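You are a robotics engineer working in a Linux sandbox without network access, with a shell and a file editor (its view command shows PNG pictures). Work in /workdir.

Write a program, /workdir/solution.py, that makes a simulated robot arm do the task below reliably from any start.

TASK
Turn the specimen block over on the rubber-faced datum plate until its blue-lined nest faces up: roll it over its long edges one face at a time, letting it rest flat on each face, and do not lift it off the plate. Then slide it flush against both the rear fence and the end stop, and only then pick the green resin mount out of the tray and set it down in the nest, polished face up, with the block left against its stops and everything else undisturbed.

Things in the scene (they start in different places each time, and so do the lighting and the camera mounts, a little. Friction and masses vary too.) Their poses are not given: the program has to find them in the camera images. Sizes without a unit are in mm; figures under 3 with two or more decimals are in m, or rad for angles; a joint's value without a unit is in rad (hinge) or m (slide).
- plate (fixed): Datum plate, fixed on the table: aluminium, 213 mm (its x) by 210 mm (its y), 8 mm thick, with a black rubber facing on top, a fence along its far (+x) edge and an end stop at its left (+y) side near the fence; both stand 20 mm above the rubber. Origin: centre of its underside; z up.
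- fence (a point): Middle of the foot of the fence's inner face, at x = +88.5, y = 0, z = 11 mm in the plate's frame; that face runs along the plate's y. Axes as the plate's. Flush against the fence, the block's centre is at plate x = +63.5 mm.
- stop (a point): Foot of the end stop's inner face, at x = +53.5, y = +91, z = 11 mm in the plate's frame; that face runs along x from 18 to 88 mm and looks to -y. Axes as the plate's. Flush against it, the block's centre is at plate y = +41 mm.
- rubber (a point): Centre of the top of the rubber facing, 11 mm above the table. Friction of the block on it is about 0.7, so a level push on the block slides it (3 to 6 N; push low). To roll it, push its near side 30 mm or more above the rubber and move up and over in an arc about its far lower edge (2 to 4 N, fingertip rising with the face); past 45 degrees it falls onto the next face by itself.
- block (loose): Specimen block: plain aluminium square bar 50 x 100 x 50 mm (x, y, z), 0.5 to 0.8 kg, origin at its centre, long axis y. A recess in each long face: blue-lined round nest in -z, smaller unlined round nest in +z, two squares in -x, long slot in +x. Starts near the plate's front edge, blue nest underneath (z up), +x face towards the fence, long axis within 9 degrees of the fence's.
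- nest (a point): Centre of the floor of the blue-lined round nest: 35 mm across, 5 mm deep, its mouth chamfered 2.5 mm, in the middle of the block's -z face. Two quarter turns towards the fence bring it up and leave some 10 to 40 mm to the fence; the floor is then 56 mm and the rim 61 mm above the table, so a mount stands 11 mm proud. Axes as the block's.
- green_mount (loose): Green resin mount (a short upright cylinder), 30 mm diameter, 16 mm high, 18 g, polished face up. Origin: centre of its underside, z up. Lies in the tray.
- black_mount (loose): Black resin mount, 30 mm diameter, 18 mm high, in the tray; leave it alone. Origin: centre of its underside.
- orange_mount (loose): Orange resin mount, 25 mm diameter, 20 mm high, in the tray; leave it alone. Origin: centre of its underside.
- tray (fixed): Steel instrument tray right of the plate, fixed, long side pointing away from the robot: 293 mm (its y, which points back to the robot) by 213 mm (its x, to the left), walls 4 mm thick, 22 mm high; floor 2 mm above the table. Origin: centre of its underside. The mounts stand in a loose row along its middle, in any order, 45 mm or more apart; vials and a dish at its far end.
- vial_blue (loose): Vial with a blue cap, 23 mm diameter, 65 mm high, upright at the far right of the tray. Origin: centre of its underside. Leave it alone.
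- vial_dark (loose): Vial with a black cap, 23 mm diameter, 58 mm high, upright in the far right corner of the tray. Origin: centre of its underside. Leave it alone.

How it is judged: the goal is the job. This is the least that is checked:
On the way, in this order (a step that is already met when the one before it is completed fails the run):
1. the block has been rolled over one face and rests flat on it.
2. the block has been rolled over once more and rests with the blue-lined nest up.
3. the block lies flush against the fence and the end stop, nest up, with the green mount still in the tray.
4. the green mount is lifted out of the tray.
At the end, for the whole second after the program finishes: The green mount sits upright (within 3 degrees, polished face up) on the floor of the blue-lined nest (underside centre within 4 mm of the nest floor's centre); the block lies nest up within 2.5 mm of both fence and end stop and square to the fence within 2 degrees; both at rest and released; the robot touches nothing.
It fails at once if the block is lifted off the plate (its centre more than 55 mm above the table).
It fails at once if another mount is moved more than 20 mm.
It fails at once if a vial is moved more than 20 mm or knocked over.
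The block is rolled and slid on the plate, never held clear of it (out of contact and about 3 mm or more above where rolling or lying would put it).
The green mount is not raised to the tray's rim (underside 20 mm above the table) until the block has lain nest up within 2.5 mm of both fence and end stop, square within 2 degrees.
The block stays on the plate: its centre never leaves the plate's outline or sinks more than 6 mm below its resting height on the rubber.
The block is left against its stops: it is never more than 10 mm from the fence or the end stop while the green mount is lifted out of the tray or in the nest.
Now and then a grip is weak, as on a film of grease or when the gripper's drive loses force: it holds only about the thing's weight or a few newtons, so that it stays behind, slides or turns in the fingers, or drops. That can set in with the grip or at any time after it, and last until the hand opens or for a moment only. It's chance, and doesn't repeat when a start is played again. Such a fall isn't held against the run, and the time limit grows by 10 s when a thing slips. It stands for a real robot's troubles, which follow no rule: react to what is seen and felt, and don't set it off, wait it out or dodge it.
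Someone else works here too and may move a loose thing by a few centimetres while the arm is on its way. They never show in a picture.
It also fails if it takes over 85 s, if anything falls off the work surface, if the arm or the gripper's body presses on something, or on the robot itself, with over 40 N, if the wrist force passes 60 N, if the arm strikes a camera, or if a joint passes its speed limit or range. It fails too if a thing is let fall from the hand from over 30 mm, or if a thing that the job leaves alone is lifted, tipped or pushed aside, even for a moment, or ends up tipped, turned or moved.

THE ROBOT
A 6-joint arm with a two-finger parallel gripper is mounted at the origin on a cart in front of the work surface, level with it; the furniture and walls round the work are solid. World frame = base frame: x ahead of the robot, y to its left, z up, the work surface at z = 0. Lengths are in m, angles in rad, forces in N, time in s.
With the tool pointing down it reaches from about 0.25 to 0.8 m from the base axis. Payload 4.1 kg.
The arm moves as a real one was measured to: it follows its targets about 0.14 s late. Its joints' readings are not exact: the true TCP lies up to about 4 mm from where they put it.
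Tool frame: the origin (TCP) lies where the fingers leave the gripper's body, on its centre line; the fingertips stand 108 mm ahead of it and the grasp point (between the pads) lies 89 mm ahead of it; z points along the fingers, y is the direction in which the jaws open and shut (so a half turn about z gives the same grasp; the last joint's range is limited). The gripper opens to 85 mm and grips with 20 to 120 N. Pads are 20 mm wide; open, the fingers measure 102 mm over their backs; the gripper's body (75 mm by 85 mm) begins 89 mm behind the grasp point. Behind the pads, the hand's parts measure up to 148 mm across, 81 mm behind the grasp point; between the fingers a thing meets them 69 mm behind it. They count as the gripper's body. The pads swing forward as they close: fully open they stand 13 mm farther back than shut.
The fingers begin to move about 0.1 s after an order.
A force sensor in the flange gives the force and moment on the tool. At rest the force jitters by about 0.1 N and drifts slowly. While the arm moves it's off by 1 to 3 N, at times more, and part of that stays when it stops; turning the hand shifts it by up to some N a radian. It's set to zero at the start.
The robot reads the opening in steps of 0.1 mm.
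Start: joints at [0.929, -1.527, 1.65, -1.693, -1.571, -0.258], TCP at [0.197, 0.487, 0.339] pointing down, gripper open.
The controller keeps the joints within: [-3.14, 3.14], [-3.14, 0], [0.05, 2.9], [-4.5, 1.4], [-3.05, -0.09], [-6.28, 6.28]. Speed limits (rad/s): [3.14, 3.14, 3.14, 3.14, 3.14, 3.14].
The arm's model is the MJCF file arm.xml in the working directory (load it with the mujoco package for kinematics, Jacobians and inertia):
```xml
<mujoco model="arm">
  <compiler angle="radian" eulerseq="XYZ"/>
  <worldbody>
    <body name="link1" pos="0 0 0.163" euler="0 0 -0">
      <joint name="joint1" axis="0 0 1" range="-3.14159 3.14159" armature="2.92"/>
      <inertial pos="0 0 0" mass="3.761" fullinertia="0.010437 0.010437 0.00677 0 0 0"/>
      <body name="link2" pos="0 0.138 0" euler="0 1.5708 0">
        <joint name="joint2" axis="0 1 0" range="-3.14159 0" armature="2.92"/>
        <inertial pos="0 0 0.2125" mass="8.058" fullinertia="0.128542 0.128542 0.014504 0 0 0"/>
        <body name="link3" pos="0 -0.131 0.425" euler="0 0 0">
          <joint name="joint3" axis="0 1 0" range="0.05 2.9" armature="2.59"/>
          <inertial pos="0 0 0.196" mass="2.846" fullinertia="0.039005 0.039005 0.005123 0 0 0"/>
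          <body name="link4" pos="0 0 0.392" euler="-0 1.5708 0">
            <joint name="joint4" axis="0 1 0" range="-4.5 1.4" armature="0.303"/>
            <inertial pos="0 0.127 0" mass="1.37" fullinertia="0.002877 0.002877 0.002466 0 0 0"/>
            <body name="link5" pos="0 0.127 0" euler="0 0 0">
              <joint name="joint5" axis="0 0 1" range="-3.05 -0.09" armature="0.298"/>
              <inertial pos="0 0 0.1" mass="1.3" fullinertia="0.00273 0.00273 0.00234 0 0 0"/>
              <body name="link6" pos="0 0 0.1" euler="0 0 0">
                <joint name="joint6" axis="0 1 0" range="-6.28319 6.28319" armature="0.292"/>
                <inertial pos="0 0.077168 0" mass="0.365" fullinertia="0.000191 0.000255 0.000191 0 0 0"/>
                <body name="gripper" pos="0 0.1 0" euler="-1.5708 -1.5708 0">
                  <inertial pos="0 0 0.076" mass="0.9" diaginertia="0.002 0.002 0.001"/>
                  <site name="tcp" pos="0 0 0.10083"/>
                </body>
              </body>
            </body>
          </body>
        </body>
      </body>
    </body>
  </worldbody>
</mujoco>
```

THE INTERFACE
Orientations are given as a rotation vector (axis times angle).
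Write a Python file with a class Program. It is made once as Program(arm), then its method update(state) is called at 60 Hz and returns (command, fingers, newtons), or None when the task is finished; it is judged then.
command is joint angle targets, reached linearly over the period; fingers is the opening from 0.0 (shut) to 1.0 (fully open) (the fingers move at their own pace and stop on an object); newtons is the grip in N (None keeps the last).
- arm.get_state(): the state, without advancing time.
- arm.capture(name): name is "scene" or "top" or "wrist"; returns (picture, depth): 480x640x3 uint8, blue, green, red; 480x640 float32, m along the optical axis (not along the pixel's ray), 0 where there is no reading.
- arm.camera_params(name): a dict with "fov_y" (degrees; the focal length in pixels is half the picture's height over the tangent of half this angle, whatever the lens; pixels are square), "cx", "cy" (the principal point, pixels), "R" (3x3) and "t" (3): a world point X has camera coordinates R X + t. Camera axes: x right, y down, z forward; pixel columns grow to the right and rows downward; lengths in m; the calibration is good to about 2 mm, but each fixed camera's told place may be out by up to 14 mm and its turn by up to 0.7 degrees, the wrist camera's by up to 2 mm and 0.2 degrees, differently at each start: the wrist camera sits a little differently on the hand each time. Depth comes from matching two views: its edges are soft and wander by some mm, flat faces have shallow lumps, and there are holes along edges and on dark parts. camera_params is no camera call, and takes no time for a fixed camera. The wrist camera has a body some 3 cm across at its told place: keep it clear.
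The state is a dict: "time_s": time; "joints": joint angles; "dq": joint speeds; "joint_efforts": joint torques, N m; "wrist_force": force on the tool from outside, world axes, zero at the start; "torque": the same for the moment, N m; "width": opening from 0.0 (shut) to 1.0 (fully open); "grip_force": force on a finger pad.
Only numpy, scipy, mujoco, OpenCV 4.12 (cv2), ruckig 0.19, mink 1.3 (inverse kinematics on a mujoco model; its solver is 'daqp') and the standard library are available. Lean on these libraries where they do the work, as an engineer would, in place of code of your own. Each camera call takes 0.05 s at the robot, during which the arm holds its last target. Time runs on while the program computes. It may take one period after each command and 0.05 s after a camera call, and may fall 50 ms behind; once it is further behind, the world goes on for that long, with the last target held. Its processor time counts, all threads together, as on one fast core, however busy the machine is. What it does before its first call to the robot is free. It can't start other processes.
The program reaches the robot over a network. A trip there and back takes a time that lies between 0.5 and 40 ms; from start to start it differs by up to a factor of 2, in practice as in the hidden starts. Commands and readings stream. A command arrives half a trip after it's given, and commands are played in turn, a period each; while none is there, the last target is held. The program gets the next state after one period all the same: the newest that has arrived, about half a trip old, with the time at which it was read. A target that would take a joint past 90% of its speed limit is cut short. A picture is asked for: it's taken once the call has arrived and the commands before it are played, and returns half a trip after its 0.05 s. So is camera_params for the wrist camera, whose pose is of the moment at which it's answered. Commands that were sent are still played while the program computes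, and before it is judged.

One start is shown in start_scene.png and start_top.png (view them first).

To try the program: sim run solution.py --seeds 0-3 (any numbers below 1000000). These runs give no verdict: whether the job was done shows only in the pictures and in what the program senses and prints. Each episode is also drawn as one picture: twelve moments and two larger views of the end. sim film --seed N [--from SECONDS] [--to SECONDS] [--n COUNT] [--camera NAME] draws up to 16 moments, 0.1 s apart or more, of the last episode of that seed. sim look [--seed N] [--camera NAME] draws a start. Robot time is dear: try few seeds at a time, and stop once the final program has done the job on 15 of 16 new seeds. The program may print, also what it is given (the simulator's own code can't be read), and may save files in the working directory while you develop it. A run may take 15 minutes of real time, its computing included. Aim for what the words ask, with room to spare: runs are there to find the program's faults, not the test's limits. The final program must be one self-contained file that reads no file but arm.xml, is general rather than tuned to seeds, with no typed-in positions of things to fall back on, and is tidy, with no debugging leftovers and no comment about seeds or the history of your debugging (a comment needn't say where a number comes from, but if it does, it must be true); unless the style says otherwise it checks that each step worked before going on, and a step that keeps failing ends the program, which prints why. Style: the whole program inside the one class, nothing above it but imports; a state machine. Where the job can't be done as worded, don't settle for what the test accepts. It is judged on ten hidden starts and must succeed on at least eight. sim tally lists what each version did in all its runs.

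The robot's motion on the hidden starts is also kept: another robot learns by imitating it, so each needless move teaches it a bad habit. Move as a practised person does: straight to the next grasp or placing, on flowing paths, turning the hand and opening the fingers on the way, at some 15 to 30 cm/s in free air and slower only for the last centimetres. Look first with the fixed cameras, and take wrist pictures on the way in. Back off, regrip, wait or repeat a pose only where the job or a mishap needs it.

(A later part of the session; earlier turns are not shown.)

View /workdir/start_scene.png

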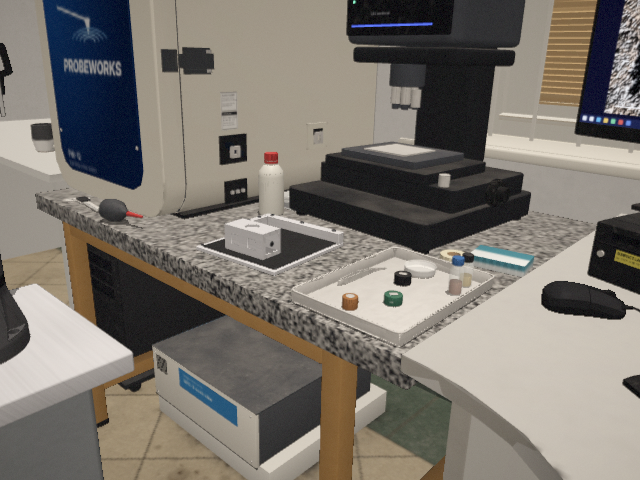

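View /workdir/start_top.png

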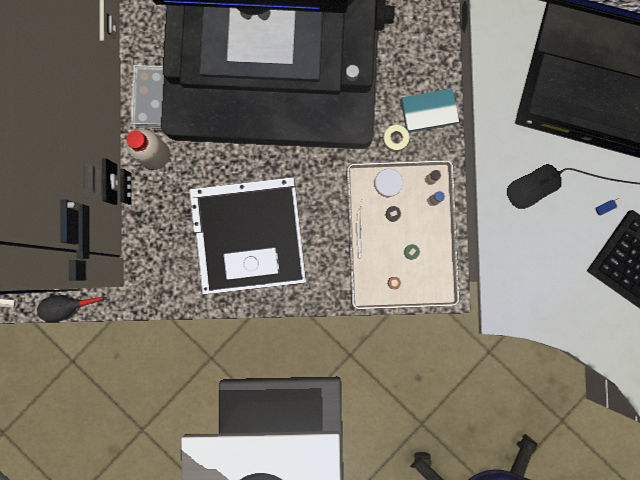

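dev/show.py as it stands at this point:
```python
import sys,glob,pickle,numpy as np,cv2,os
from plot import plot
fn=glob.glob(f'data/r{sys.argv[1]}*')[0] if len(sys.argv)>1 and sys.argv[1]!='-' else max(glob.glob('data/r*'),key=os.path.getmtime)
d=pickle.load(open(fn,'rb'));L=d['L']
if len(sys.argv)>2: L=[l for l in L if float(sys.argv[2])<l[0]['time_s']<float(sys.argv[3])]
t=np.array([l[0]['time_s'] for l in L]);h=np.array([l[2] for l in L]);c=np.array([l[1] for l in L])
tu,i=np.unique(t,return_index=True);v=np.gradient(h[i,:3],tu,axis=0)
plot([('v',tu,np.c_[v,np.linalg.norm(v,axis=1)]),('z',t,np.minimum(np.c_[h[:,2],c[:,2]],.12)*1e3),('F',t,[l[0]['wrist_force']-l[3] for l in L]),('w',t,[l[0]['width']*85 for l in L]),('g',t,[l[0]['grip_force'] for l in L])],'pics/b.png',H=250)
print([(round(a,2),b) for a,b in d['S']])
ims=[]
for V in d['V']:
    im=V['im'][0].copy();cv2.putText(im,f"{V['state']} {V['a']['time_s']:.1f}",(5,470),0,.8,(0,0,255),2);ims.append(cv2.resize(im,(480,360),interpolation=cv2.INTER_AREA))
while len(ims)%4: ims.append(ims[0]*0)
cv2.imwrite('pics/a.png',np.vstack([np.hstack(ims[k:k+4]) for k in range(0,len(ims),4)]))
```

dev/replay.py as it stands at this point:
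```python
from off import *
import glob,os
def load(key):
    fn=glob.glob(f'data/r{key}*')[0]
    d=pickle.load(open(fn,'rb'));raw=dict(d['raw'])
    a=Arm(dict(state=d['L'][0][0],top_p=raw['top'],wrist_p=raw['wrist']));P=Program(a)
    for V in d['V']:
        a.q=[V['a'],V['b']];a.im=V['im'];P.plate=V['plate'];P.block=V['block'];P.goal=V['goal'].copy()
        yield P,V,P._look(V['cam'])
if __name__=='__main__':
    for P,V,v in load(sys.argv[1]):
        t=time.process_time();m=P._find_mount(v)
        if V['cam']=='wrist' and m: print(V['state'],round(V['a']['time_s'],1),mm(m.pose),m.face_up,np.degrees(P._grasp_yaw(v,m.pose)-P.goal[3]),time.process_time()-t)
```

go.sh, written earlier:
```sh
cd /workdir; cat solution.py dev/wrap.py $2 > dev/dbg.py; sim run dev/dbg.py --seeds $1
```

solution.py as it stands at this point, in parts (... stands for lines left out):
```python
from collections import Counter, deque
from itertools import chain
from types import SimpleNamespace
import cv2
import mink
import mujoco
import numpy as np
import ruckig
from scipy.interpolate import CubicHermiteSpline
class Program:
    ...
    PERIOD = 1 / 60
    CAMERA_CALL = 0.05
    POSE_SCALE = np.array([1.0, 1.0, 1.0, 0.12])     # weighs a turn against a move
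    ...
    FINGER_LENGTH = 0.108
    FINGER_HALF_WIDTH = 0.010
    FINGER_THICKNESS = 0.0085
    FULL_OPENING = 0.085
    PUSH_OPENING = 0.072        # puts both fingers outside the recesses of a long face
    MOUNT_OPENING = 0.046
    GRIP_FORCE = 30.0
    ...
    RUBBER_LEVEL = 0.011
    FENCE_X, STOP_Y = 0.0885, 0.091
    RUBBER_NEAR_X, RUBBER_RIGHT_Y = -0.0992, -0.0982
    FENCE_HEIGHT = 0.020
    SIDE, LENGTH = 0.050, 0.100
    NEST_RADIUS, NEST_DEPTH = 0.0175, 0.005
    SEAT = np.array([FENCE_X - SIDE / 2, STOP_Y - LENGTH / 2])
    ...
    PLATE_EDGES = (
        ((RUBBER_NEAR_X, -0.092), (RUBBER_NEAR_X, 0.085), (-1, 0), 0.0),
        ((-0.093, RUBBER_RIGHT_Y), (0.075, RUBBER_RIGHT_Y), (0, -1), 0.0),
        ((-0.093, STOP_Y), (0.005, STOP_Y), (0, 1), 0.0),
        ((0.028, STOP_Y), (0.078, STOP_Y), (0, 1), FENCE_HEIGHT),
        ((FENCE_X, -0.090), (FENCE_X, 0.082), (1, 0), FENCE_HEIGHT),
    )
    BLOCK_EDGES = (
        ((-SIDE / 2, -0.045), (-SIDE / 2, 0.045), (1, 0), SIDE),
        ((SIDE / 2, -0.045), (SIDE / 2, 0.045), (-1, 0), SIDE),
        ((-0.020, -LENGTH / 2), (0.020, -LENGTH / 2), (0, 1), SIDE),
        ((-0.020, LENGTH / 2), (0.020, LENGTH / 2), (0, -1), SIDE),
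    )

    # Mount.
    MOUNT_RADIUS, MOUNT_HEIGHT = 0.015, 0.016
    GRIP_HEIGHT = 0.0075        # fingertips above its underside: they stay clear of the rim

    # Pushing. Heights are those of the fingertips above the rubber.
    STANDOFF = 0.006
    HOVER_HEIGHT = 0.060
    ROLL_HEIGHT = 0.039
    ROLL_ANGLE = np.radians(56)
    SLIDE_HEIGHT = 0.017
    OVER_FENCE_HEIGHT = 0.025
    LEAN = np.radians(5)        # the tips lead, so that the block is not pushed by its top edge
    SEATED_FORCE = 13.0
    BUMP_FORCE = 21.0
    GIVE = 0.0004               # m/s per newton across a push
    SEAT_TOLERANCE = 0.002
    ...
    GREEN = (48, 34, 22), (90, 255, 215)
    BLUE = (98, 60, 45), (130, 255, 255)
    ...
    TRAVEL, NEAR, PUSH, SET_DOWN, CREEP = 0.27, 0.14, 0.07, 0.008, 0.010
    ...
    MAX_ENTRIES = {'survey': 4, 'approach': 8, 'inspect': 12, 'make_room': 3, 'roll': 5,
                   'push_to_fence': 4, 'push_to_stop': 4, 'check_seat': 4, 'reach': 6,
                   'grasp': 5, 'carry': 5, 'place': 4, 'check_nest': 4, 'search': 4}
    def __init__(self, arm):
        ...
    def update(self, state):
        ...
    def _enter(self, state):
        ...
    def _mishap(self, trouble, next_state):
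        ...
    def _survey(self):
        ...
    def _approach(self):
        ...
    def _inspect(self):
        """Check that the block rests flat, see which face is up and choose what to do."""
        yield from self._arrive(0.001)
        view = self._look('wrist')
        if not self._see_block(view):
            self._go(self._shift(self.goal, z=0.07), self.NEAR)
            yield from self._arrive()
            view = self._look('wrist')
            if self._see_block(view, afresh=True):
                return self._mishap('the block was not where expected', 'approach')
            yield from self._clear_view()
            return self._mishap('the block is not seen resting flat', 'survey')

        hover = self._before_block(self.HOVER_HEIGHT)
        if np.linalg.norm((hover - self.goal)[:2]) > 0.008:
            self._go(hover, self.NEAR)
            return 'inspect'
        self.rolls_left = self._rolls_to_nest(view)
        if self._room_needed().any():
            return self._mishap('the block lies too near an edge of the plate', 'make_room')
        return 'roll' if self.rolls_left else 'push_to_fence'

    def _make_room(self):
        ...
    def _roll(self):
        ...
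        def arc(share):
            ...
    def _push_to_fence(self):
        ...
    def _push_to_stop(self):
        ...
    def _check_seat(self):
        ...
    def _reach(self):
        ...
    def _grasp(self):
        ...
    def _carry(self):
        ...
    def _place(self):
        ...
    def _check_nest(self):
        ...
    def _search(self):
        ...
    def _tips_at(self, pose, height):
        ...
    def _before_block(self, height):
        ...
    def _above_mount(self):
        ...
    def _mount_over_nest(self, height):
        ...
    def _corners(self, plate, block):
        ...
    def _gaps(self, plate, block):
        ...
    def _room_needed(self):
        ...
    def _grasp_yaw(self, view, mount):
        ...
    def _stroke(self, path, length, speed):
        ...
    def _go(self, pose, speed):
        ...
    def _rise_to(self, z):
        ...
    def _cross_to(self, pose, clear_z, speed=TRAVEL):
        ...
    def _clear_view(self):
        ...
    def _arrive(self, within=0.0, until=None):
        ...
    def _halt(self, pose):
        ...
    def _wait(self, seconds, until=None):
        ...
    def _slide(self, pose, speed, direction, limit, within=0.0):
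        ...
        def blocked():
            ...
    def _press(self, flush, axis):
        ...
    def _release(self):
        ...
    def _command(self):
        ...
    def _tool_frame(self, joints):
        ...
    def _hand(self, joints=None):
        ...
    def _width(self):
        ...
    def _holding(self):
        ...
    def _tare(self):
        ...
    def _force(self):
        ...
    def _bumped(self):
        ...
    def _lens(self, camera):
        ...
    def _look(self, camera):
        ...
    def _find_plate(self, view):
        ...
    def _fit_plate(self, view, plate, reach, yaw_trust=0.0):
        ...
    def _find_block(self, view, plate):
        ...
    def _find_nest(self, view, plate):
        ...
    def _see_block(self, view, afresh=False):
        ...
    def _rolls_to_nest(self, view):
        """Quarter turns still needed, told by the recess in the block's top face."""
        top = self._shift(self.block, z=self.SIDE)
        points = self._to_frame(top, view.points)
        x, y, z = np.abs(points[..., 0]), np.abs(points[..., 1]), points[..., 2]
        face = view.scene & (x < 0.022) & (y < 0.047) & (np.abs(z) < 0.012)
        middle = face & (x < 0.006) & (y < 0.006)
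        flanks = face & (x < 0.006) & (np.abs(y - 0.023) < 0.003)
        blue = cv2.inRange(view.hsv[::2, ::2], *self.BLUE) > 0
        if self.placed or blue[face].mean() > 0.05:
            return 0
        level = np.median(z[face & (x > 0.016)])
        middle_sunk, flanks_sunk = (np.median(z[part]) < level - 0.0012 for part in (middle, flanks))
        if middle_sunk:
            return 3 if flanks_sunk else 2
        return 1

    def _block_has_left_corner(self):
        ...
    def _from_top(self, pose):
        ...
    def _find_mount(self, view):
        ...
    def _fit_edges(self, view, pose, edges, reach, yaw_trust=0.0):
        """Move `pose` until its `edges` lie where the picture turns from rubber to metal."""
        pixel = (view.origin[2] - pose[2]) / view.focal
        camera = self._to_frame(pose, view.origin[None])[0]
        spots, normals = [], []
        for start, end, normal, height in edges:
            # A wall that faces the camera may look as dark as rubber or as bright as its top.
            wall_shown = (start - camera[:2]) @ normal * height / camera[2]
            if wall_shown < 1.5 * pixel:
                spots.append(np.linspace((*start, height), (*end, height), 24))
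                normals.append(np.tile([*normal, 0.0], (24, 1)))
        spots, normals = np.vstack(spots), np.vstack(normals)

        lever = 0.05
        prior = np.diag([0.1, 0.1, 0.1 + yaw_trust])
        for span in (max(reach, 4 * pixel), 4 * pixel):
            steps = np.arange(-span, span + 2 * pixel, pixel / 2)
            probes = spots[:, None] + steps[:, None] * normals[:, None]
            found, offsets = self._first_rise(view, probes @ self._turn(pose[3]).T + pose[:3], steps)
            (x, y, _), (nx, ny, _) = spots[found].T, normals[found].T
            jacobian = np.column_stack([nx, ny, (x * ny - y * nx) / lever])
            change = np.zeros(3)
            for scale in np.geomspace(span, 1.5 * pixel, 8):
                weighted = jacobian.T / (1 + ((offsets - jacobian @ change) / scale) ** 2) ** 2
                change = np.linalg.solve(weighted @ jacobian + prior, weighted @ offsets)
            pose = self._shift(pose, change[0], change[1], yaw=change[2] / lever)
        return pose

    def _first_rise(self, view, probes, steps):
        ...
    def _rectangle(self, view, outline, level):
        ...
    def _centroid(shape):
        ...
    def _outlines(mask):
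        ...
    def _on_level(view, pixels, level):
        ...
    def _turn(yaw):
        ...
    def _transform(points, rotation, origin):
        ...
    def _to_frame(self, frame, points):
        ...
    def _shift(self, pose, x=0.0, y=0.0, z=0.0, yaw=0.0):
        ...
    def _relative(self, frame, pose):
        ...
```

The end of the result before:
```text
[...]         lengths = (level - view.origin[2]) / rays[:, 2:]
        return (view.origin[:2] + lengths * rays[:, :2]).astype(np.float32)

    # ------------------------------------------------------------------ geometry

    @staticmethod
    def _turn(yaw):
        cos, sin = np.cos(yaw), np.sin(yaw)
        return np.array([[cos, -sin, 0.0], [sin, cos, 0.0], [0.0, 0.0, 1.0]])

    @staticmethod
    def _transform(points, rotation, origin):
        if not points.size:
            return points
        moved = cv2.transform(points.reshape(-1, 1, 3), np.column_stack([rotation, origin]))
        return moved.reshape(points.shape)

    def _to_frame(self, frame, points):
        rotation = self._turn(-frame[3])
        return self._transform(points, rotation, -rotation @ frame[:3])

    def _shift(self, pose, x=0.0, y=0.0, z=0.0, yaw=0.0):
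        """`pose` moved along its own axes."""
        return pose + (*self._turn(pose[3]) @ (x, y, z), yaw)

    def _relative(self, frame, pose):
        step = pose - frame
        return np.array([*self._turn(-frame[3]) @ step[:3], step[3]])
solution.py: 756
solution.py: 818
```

```bash
cd /workdir; sed -n 330,620p solution.py; wc -l solution.py
```

```text
        for _ in range(5):
            view = self._look('wrist')
            seen = self._find_mount(view)
            if seen is None:
                return self._mishap('the green mount is not where expected', 'search')
            self.mount = seen.pose
            if not seen.whole:
                self._go(self._above_mount(), self.NEAR)
                yield from self._arrive()
                continue
            if not seen.face_up:
                yield from self._wait(0.2)
                continue
            self.mount[3] = self._grasp_yaw(view, seen.pose)
            hover = self._shift(self.mount, z=self.MOUNT_HEIGHT + 0.020)
            if np.linalg.norm((hover - self.goal) * self.POSE_SCALE) < 0.005:
                return 'grasp'
            yield from self._cross_to(hover, hover[2], self.NEAR)
            yield from self._arrive(0.004)
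        if seen.whole and not seen.face_up:
            return self._mishap('the green mount does not lie polished face up', 'failed')
        return self._mishap('the wrist camera gets no steady view of the green mount', 'search')

    def _grasp(self):
        """Take the mount by its upper half."""
        self._tare()
        self._go(self._shift(self.mount, z=self.GRIP_HEIGHT), self.PUSH)
        if (yield from self._arrive(until=self._bumped)):
            return self._mishap('the fingers came down on something', 'reach')
        self.opening = 0.0
        yield
        block_left = self._block_has_left_corner()
        yield from self._wait(0.8, until=lambda: self.sensed['grip_force'] > self.GRIP_FORCE / 2)
        yield from self._wait(0.05)
        firm = self.sensed['grip_force'] > self.GRIP_FORCE / 2
        if self._holding() and firm and not block_left:
            return 'carry'
        missed = not self._holding()
        yield from self._release()
        if block_left:
            return self._mishap('the block has left the corner', 'approach')
        if missed:
            return self._mishap('the fingers missed the mount', 'reach')
        return self._mishap('the grip is weak', 'grasp')

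    def _carry(self):
        """Lift the mount, carry it to the nest and see how it sits in the fingers."""
        self.held = self._relative(self.goal, self.mount)
        over_nest = self._mount_over_nest(0.017)
        for _ in chain(self._cross_to(over_nest, over_nest[2]), self._arrive(0.001)):
            if not self._holding():
                self._halt(self.target)
                return self._mishap('the mount slipped from the fingers', 'search')
            yield
        view = self._look('wrist')
        seen = self._find_mount(view)
        if seen and np.linalg.norm((seen.pose - view.hand)[:3]) < 0.02:
            self.held = self._relative(view.hand, seen.pose)
        return 'place'

    def _place(self):
        """Lower the mount until the nest's floor is felt, and let go."""
        self._tare()
        self._go(self._mount_over_nest(0.0025), self.PUSH)
        yield from self._arrive(0.001, until=self._bumped)
        self._go(self._mount_over_nest(-0.002), self.SET_DOWN)
        yield from self._arrive(until=lambda: self._force()[2] > 4.0 or not self._holding())
        yield from self._release()
        return 'check_nest'

    def _check_nest(self):
        """Withdraw and see that the mount stands in the nest and the block has stayed put."""
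        above = self._shift(self.block, z=self.SIDE + 0.055)
        yield from self._cross_to(above, above[2])
        yield from self._arrive()
        yield from self._wait(0.1)
        view = self._look('wrist')
        self._see_block(view)
        seen = self._find_mount(view)
        if seen is None:
            return self._mishap('the mount is not seen at the nest', 'search')
        self.mount = seen.pose
        x, y, z, _ = self._relative(self.block, seen.pose)
        self.placed = (seen.face_up and np.hypot(x, y) < 0.004
                       and abs(z - self.SIDE + self.NEST_DEPTH) < 0.0015)
        if not self.placed:
            return self._mishap('the mount does not stand on the floor of the nest', 'reach')
        gap = max(*self._gaps(self.plate, self.block), 0.0)
        if gap > self.SEAT_TOLERANCE:
            return self._mishap('the block has come off its stops', 'approach')
        print(f'Done: the mount is {np.hypot(x, y) * 1e3:.1f} mm from the centre of the nest, '
              f'the block {gap * 1e3:.1f} mm from flush.')
        return 'done'

    def _search(self):
        """Look for the mount with the wrist camera, from higher up, then with the top camera."""
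        self.opening = self.MOUNT_OPENING
        for height in (0.075, 0.16):
            self._rise_to(self.plate[2] + height)
            yield from self._arrive()
            yield from self._wait(0.4)
            seen = self._find_mount(self._look('wrist'))
            if seen:
                self.mount = seen.pose
                in_nest = np.linalg.norm((seen.pose - self.block)[:2]) < 0.004
                return 'check_nest' if in_nest else 'reach'
        yield from self._clear_view()
        seen = self._find_mount(self._look('top'))
        if seen is None:
            return self._mishap('no camera shows the green mount', 'search')
        self.mount = self._from_top(seen.pose)
        return 'reach'

    # ------------------------------------------------------------------ planning

    def _tips_at(self, pose, height):
        """Hand pose that puts the tips, at the present opening, `height` above `pose`."""
        drawn_back = 0.013 * (self.opening / self.FULL_OPENING) ** 2.7
        return self._shift(pose, z=height - drawn_back)

    def _before_block(self, height):
        x = -self.SIDE / 2 - self.FINGER_HALF_WIDTH - self.STANDOFF
        return self._tips_at(self._shift(self.block, x=x), height)

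    def _above_mount(self):
        """Hand pose from which the mount shows just ahead of the fingertips."""
        return self._shift(np.array([*self.mount[:3], self.goal[3]]), x=-0.008, z=0.075)

    def _mount_over_nest(self, height):
        """Hand pose that holds the mount's underside `height` above the nest's floor."""
        mount = self._shift(self.block, z=self.SIDE - self.NEST_DEPTH + height)
        return self._shift(mount, *-self.held[:3])

    def _corners(self, plate, block):
        """The block's footprint in the plate's frame."""
        block = self._relative(plate, block)
        return np.array([self._shift(block, i * self.SIDE / 2, j * self.LENGTH / 2)[:2]
                         for i in (-1, 1) for j in (-1, 1)])

    def _gaps(self, plate, block):
        """How far the block's farthest corners are from flush with the fence and the stop."""
        corners = self._corners(plate, block)
        return self.FENCE_X - corners[2:, 0].min(), self.STOP_Y - corners[1::2, 1].min()

    def _room_needed(self):
        """Slide along the plate's x and y that the block needs before it is rolled on."""
        if not self.rolls_left:
            return np.zeros(2)
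        landing = self._shift(self.block, x=min(self.rolls_left, 2) * self.SIDE)
        corners = self._corners(self.plate, landing)
        to_fence, to_stop = np.array([self.FENCE_X, self.STOP_Y]) - corners.max(axis=0)
        overhang = self.RUBBER_RIGHT_Y - corners[:, 1].min()
        back = to_fence - 0.012 if to_fence < 0.001 else 0.0
        sideways = to_stop - 0.015 if to_stop < 0.002 else overhang if overhang > 0.015 else 0.0
        return np.array([back, sideways])

    def _grasp_yaw(self, view, mount):
        """The least turn of the hand that keeps the open fingers clear of other things."""
        # Depth is smeared across silhouettes, so only pixels with level neighbours count.
        jump = cv2.morphologyEx(view.depth[::2, ::2], cv2.MORPH_GRADIENT, np.ones((3, 3)))
        solid = (cv2.erode(view.scene.astype(np.uint8), np.ones((3, 3))) > 0) & (jump < 0.008)
        points = view.points[solid]
        points = points[np.abs(points[:, 0] - mount[0]) < 0.08] - mount[:3]
        spread = np.hypot(points[:, 0], points[:, 1])
        points = points[(spread > self.MOUNT_RADIUS + 0.005) & (spread < 0.08)
                        & (points[:, 2] > self.GRIP_HEIGHT)]
        if len(points) < 10:
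            return self.goal[3]
        # The fingers are slim at the tips and thicken towards the knuckles.
        thickness = np.interp(points[:, 2], (0.04, 0.05, 0.08, 0.10), (0.010, 0.016, 0.018, 0.040))
        yaws = self.goal[3] + np.radians(np.arange(-90, 91, 10))
        yaws = yaws[np.abs(yaws - self.plate[3]) < 1.7, None]
        across = np.abs(np.cos(yaws) * points[:, 0] + np.sin(yaws) * points[:, 1])
        along = np.abs(np.cos(yaws) * points[:, 1] - np.sin(yaws) * points[:, 0])
        distance = np.maximum(across - self.FINGER_HALF_WIDTH,
                              along - self.MOUNT_OPENING / 2 - thickness)
        clearance = np.minimum(np.partition(distance, 9, axis=1)[:, 9], 0.010)
        return yaws[np.argmax(clearance - 0.002 * np.abs(yaws[:, 0] - self.goal[3])), 0]

    # ------------------------------------------------------------------ motion

    def _stroke(self, path, length, speed):
        """Start a rest-to-rest stroke along path(0..1), which begins at the present goal.

        Strokes that are still running add to it, which rounds the corner between them.
        """
        request = ruckig.InputParameter(1)
        request.current_position, request.target_position = [0.0], [length]
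        request.max_velocity, request.max_acceleration, request.max_jerk = [speed], [0.8], [8.0]
        profile = ruckig.Trajectory(1)
        self.profiler.calculate(request, profile)
        self.goal = path(1.0)
        self.strokes.append(SimpleNamespace(path=path, end=self.goal, length=length,
                                            profile=profile, time=0.0))

    def _go(self, pose, speed):
        start, step = self.goal, pose - self.goal
        length = np.linalg.norm(step * self.POSE_SCALE)
        if length > 1e-5:
            self._stroke(lambda share: start + share * step, length, speed)

    def _rise_to(self, z):
        if z > self.goal[2]:
            self._go(self._shift(self.goal, z=z - self.goal[2]), self.TRAVEL)

    def _cross_to(self, pose, clear_z, speed=TRAVEL):
        """Rise to `clear_z` if need be, and set off for `pose` as the rise ends."""
        if clear_z > self.goal[2]:
            self._rise_to(clear_z)
            distance = np.linalg.norm((pose - self.goal)[:2])
            yield from self._arrive(min(0.04, 0.15 * distance + 0.003))
        self._go(pose, speed)

    def _clear_view(self):
        """Take the arm out of the top camera's way."""
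        aside = self._shift(self.plate, x=-0.22, z=0.15)
        yield from self._cross_to(aside, aside[2])
        yield from self._arrive()

    def _arrive(self, within=0.0, until=None):
        """Run until the target is `within` the goal. Stops and returns True on `until`."""
        while self.strokes and np.linalg.norm((self.target - self.goal) * self.POSE_SCALE) > within:
            if until and until():
                self._halt(self._hand())
                return True
            yield
        return False

    def _halt(self, pose):
        self.strokes = []
        self.goal = pose

    def _wait(self, seconds, until=None):
        for _ in range(round(seconds / self.PERIOD)):
            if until and until():
                return
            yield

    def _slide(self, pose, speed, direction, limit, within=0.0):
        """Push the block to `pose` along the world `direction`. Returns True if stopped by a
        force over `limit`. The hand gives way across the push, or friction would wedge it."""
        def blocked():
            force = self._force()
            across = force - (force @ direction) * direction
            excess = across - np.clip(across, -1.5, 1.5)
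            self.goal = self.goal + (*excess * self.GIVE * self.PERIOD, 0.0)
            return -force @ direction > limit

        self._go(pose, speed)
        return (yield from self._arrive(within, until=blocked))

    def _press(self, flush, axis):
        """Push to about `flush` along an axis of the plate, creeping the last millimetres
        until a stop is felt. Returns whether it was felt near there."""
        direction = self._turn(self.plate[3])[:, axis]
        ahead = np.append(direction, 0.0)
        felt = False
        if (flush - self.goal) @ ahead > 0.005:
            felt = yield from self._slide(flush - 0.0035 * ahead, self.PUSH, direction,
                                          self.BUMP_FORCE, within=0.0005)
        if not felt:
            beyond = self.goal + ((flush - self.goal) @ ahead + 0.007) * ahead
            felt = yield from self._slide(beyond, self.CREEP, direction, self.SEATED_FORCE)
        return felt and (flush - self.goal) @ ahead < 0.005

    def _release(self):
        self.opening = self.MOUNT_OPENING
        yield from self._wait(0.8, until=lambda: self._width() > self.MOUNT_OPENING - 0.008)

    def _command(self):
        self.target = self.goal.copy()
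        for stroke in self.strokes:
            stroke.time = min(stroke.time + self.PERIOD, stroke.profile.duration)
            share = stroke.profile.at_time(stroke.time)[0][0] / stroke.length
            self.target += stroke.path(share) - stroke.end
        self.strokes = [stroke for stroke in self.strokes if stroke.time < stroke.profile.duration]

        self.lean += np.clip(0.08 * (self.lean_goal - self.lean), -0.003, 0.003)
        down = mink.SO3.from_rpy_radians(np.pi, -self.lean, self.target[3])
        tcp = self.target[:3] - down.apply(np.array([0, 0, self.FINGER_LENGTH]))
        self.ik_task.set_target(mink.SE3.from_rotation_and_translation(down, tcp))
        for _ in range(2):
            step = mink.solve_ik(self.ik, [self.ik_task], 1.0, 'daqp', damping=1e-8)
            self.ik.integrate_inplace(step, 1.0)
        return self.ik.q.copy(), self.opening / self.FULL_OPENING, self.GRIP_FORCE

    # ------------------------------------------------------------------ touch

    def _tool_frame(self, joints):
        self.fk.update(joints)
        frame = self.fk.get_transform_frame_to_world('tcp', 'site')
898 solution.py
```

```bash
cd /workdir; python - <<'E'
s=open('solution.py').read()
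def rep(a,b):
    global s
    assert s.count(a)==1,(a,s.count(a)); s=s.replace(a,b)
rep("""        self._tare()
        self._go(self._mount_over_nest(0.0025), self.PUSH)
        yield from self._arrive(0.001, until=self._bumped)
""","""        def landed(force):
            return self._force()[2] > force or not self._holding()

        self._tare()
        self._go(self._mount_over_nest(0.0025), self.PUSH)
        yield from self._arrive(0.001, until=lambda: landed(8.0))
""")
rep("until=lambda: self._force()[2] > 4.0 or not self._holding())","until=lambda: landed(4.0))")
rep("np.linalg.norm((hover - self.goal)[:2]) > 0.008","np.linalg.norm((hover - self.goal) * self.POSE_SCALE) > 0.0045")
rep("STANDOFF = 0.006","STANDOFF = 0.007")
rep("""        middle_sunk, flanks_sunk = (np.median(z[part]) < level - 0.0012 for part in (middle, flanks))
        if middle_sunk:
            return 3 if flanks_sunk else 2
        return 1
""","""        if np.median(z[middle]) > level - 0.0012:
            return 1                                                    # the two squares
        return 3 if np.median(z[flanks]) < level - 0.0012 else 2        # the slot, the plain nest
""")
rep("""            found, offsets = self._first_rise(view, probes @ self._turn(pose[3]).T + pose[:3], steps)
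""","""            probes = probes @ self._turn(pose[3]).T + pose[:3]
            found, offsets = self._first_rise(view, probes, steps)
""")
open('solution.py','w').write(s)
E
cat > dev/fault2.py <<'E'

_B2=Program
class Program(_B2):
    def __init__(s,arm):
        super().__init__(arm); s.k=int(arm.camera_params('top')['t'][2]*1e6)%1000; s.dropped=None; s.t0=None
    def _survey(s):
        r=yield from super()._survey()
        g=1 if s.k%2 else -1
        s.block=s.block+np.array([-.03*g,.025,0,.15*g]); s.top_mount.pose=s.top_mount.pose+np.array([.025*g,.03*g,0,0]); print('k',s.k)
        return r
    def update(s,st):
        r=super().update(st)
        if r is None: return r
        if s.state=='place' and s.dropped is None: s.dropped=st['time_s']; print('DROP')
        if s.dropped and st['time_s']<s.dropped+.04 and s.k%2: return r[0],.37,r[2]
        return r
E
sh dev/go.sh 9,10 dev/fault2.py
```

```text
seed 9: ran (20.69 s)
  peaks (forces smoothed over 0.04 s; joint_speed as a share of its limit): {'wrist_N': 21.84, 'joint_speed': 0.22}
  printed:
    k 630
    3.23 roll block [-59.2, 13.1, -0.0, 6.9] plate [573.6, -36.8, 14.6, 3.9] rolls 2 gaps [129.   31.3]
    5.38 roll block [-10.1, 19.0, -0.0, 6.7] plate [574.4, -36.6, 14.5, 3.9] rolls 1 gaps [79.6 25.3]
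    7.53 push_to_fence block [38.5, 24.8, -0.0, 6.8] plate [574.7, -36.6, 14.2, 3.8] rolls 0 gaps [31.1 19.5]
    9.32 push_to_stop hand [-35.4, 0.0, 8.7, -0.0]
    11.82 check_seat hand [-3.0, -57.3, 25.2, -0.1]
    12.43 reach block [63.3, 41.5, -0.0, -0.1] plate [574.1, -37.2, 14.2, 3.9] rolls 0 gaps [ 0.2 -0.5]
    14.52 grasp mount [508.8, -316.4, 4.9, 3.8]
    15.50 carry w 0.0266 g 30.0
    17.48 place held [-0.7, 0.6, -7.9, -0.0]
    DROP
    18.55 check_nest hand [0.7, -0.6, 53.0, -0.0]
    Done: the mount is 0.6 mm from the centre of the nest, the block 1.3 mm from flush.
    19.32 done mount in block [0.4, -0.4, 45.6, 0.1] {'score': 68.62349397590361, 'whole': True, 'face_up': True}
    log 19627_20
seed 10: ran (20.45 s)
  peaks (forces smoothed over 0.04 s; joint_speed as a share of its limit): {'wrist_N': 20.53, 'joint_speed': 0.29}
  printed:
    k 75
    3.16 roll block [-62.2, -18.1, -0.0, 5.4] plate [574.9, -41.2, 12.5, -4.7] rolls 2 gaps [130.5  61.7]
    5.30 roll block [-13.7, -13.4, -0.0, 5.5] plate [575.5, -41.3, 12.6, -4.7] rolls 1 gaps [82.1 57.1]
    7.44 push_to_fence block [35.2, -8.8, -0.0, 5.5] plate [575.5, -41.4, 12.3, -4.6] rolls 0 gaps [33.2 52.4]
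    9.41 push_to_stop hand [-33.6, 0.0, 8.8, -0.0]
    12.14 check_seat hand [-3.0, -59.6, 25.0, -0.1]
    12.76 reach block [63.6, 41.0, -0.0, 0.0] plate [575.4, -41.8, 13.6, -4.6] rolls 0 gaps [-0.1 -0. ]
    14.30 grasp mount [578.4, -293.9, 2.8, -4.7]
    15.28 carry w 0.0269 g 30.5
    17.08 place held [-0.3, 2.8, -7.2, -0.0]
    DROP
    18.26 check_nest hand [0.3, -2.8, 51.4, 0.0]
    Done: the mount is 1.2 mm from the centre of the nest, the block 1.2 mm from flush.
    19.09 done mount in block [1.2, -0.4, 45.7, 0.2] {'score': 109.39917127071823, 'whole': True, 'face_up': True}
    log 19621_23
seed 9 drawn, picture: /workdir/pics/film_28_9.png
seed 10 drawn, picture: /workdir/pics/film_28_10.png
2 run
```

```bash
cd /workdir; sim run solution.py --seeds 100-107
```

```text
seed 100: ran (20.81 s)
  peaks (forces smoothed over 0.04 s; joint_speed as a share of its limit): {'wrist_N': 22.22, 'joint_speed': 0.26}
  printed:
    Done: the mount is 0.1 mm from the centre of the nest, the block 1.1 mm from flush.
seed 101: ran (20.4 s)
  peaks (forces smoothed over 0.04 s; joint_speed as a share of its limit): {'wrist_N': 21.12, 'joint_speed': 0.26}
  printed:
    Done: the mount is 0.6 mm from the centre of the nest, the block 1.0 mm from flush.
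seed 102: ran (20.22 s)
  peaks (forces smoothed over 0.04 s; joint_speed as a share of its limit): {'wrist_N': 20.95, 'joint_speed': 0.25}
  printed:
    Done: the mount is 1.0 mm from the centre of the nest, the block 0.4 mm from flush.
seed 103: ran (20.83 s)
  peaks (forces smoothed over 0.04 s; joint_speed as a share of its limit): {'wrist_N': 20.07, 'joint_speed': 0.27}
  printed:
    Done: the mount is 1.0 mm from the centre of the nest, the block 1.1 mm from flush.
seed 104: ran (20.74 s)
  peaks (forces smoothed over 0.04 s; joint_speed as a share of its limit): {'wrist_N': 20.52, 'joint_speed': 0.25}
  printed:
    Done: the mount is 0.8 mm from the centre of the nest, the block 1.3 mm from flush.
seed 105: ran (20.73 s)
  peaks (forces smoothed over 0.04 s; joint_speed as a share of its limit): {'wrist_N': 21.7, 'joint_speed': 0.23}
  printed:
    Done: the mount is 0.2 mm from the centre of the nest, the block 0.9 mm from flush.
seed 106: ran (26.33 s)
  peaks (forces smoothed over 0.04 s; joint_speed as a share of its limit): {'wrist_N': 20.38, 'joint_speed': 0.26}
  printed:
    15.2 s, reach: the wrist camera gets no steady view of the green mount
    17.8 s, reach: the wrist camera gets no steady view of the green mount
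    19.6 s, reach: the wrist camera gets no steady view of the green mount
    22.2 s, reach: the wrist camera gets no steady view of the green mount
    25.0 s, reach: the wrist camera gets no steady view of the green mount
    Giving up: the wrist camera gets no steady view of the green mount.
seed 107: ran (20.49 s)
  peaks (forces smoothed over 0.04 s; joint_speed as a share of its limit): {'wrist_N': 20.51, 'joint_speed': 0.28}
  printed:
    Done: the mount is 0.8 mm from the centre of the nest, the block 1.2 mm from flush.
seed 100 drawn, picture: /workdir/pics/film_36_100.png
seed 101 drawn, picture: /workdir/pics/film_36_101.png
seed 102 drawn, picture: /workdir/pics/film_36_102.png
seed 103 drawn, picture: /workdir/pics/film_36_103.png
seed 104 drawn, picture: /workdir/pics/film_36_104.png
seed 105 drawn, picture: /workdir/pics/film_36_105.png
seed 106 drawn, picture: /workdir/pics/film_36_106.png
seed 107 drawn, picture: /workdir/pics/film_36_107.png
8 run
```

```bash
cd /workdir; sh dev/go.sh 106; python dev/show.py - 11 26 >/dev/null; cat > dev/q2.py <<'E'
from replay import *
fn=max(glob.glob('data/r*'),key=os.path.getmtime);ims=[]
for P,V,v in load(fn[6:-4]):
    if V['state'] in('reach','search'):
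        m=P._find_mount(v);print(V['state'],round(V['a']['time_s'],1),mm(V['goal']),m and (mm(m.pose),m.whole,m.face_up,np.degrees(P._grasp_yaw(v,m.pose))))
        a=v.hsv[120:360,200:440];g=cv2.inRange(a,*P.GREEN);h=cv2.resize(v.hidden,None,fx=2,fy=2,interpolation=0)[120:360,200:440]
        ims.append(cv2.resize(np.vstack([V['im'][0][120:360,200:440],np.dstack([h*120,g,g*0]).astype('u1')]),None,fx=1.3,fy=1.3))
cv2.imwrite('pics/a.png',np.hstack(ims[:6]))
E
python dev/q2.py
```

View /workdir/pics/a.png

```text
seed 106: stopped at 25.02 s: the program stopped with an error, or used up its computing time (25.02 s)
  peaks (forces smoothed over 0.04 s; joint_speed as a share of its limit): {'wrist_N': 20.38, 'joint_speed': 0.26}
  printed:
    Traceback (most recent call last):
      File "/workdir/dev/dbg.py", line 937, in update
        if r is None: s.dump()
                      ~~~~~~^^
      File "/workdir/dev/dbg.py", line 931, in dump
        _pk.dump(dict(L=s.L,V=s.V,S=s.S,raw=s.raw),open(f'/workdir/data/r{n}.pkl','wb'))
        ~~~~~~~~^^^^^^^^^^^^^^^^^^^^^^^^^^^^^^^^^^^^^^^^^^^^^^^^^^^^^^^^^^^^^^^^^^^^^^^^
    OSError: [Errno 27] File too large
    3.12 roll block [-54.1, -17.8, -0.0, -5.0] plate [577.2, -57.3, 14.9, -0.4] rolls 2 gaps [122.1  61.2]
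    5.27 roll block [-5.0, -22.2, -0.0, -5.2] plate [577.9, -57.3, 14.9, -0.4] rolls 1 gaps [73.1 65.6]
    7.42 push_to_fence block [43.7, -26.6, -0.0, -5.2] plate [578.3, -57.4, 14.7, -0.3] rolls 0 gaps [24.5 70. ]
    9.04 push_to_stop hand [-35.9, -0.1, 8.7, -0.0]
    12.22 check_seat hand [-2.8, -57.8, 25.1, -0.1]
    12.84 reach block [63.5, 41.0, -0.0, -0.2] plate [577.5, -57.3, 14.8, -0.3] rolls 0 gaps [0.1 0.1]
    15.2 s, reach: the wrist camera gets no steady view of the green mount
    15.89 reach block [63.5, 41.0, -0.0, -0.2] plate [577.5, -57.3, 14.8, -0.3] rolls 0 gaps [0.1 0.1]
    17.8 s, reach: the wrist camera gets no steady view of the green mount
    18.50 reach block [63.5, 41.0, -0.0, -0.2] plate [577.5, -57.3, 14.8, -0.3] rolls 0 gaps [0.1 0.1]
    19.6 s, reach: the wrist camera gets no steady view of the green mount
    20.36 reach block [63.5, 41.0, -0.0, -0.2] plate [577.5, -57.3, 14.8, -0.3] rolls 0 gaps [0.1 0.1]
    22.2 s, reach: the wrist camera gets no steady view of the green mount
    22.96 reach block [63.5, 41.0, -0.0, -0.2] plate [577.5, -57.3, 14.8, -0.3] rolls 0 gaps [0.1 0.1]
    25.0 s, reach: the wrist camera gets no steady view of the green mount
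    Giving up: the wrist camera gets no steady view of the green mount.
    log 20015_221
seed 106 drawn, picture: /workdir/pics/film_37_106.png
1 run
Traceback (most recent call last):
  File "/workdir/dev/show.py", line 4, in <module>
    d=pickle.load(open(fn,'rb'));L=d['L']
_pickle.UnpicklingError: pickle data was truncated
Traceback (most recent call last):
  File "/workdir/dev/q2.py", line 3, in <module>
    for P,V,v in load(fn[6:-4]):
                 ~~~~^^^^^^^^^^
  File "/workdir/dev/replay.py", line 5, in load
    d=pickle.load(open(fn,'rb'));raw=dict(d['raw'])
_pickle.UnpicklingError: pickle data was truncated
```

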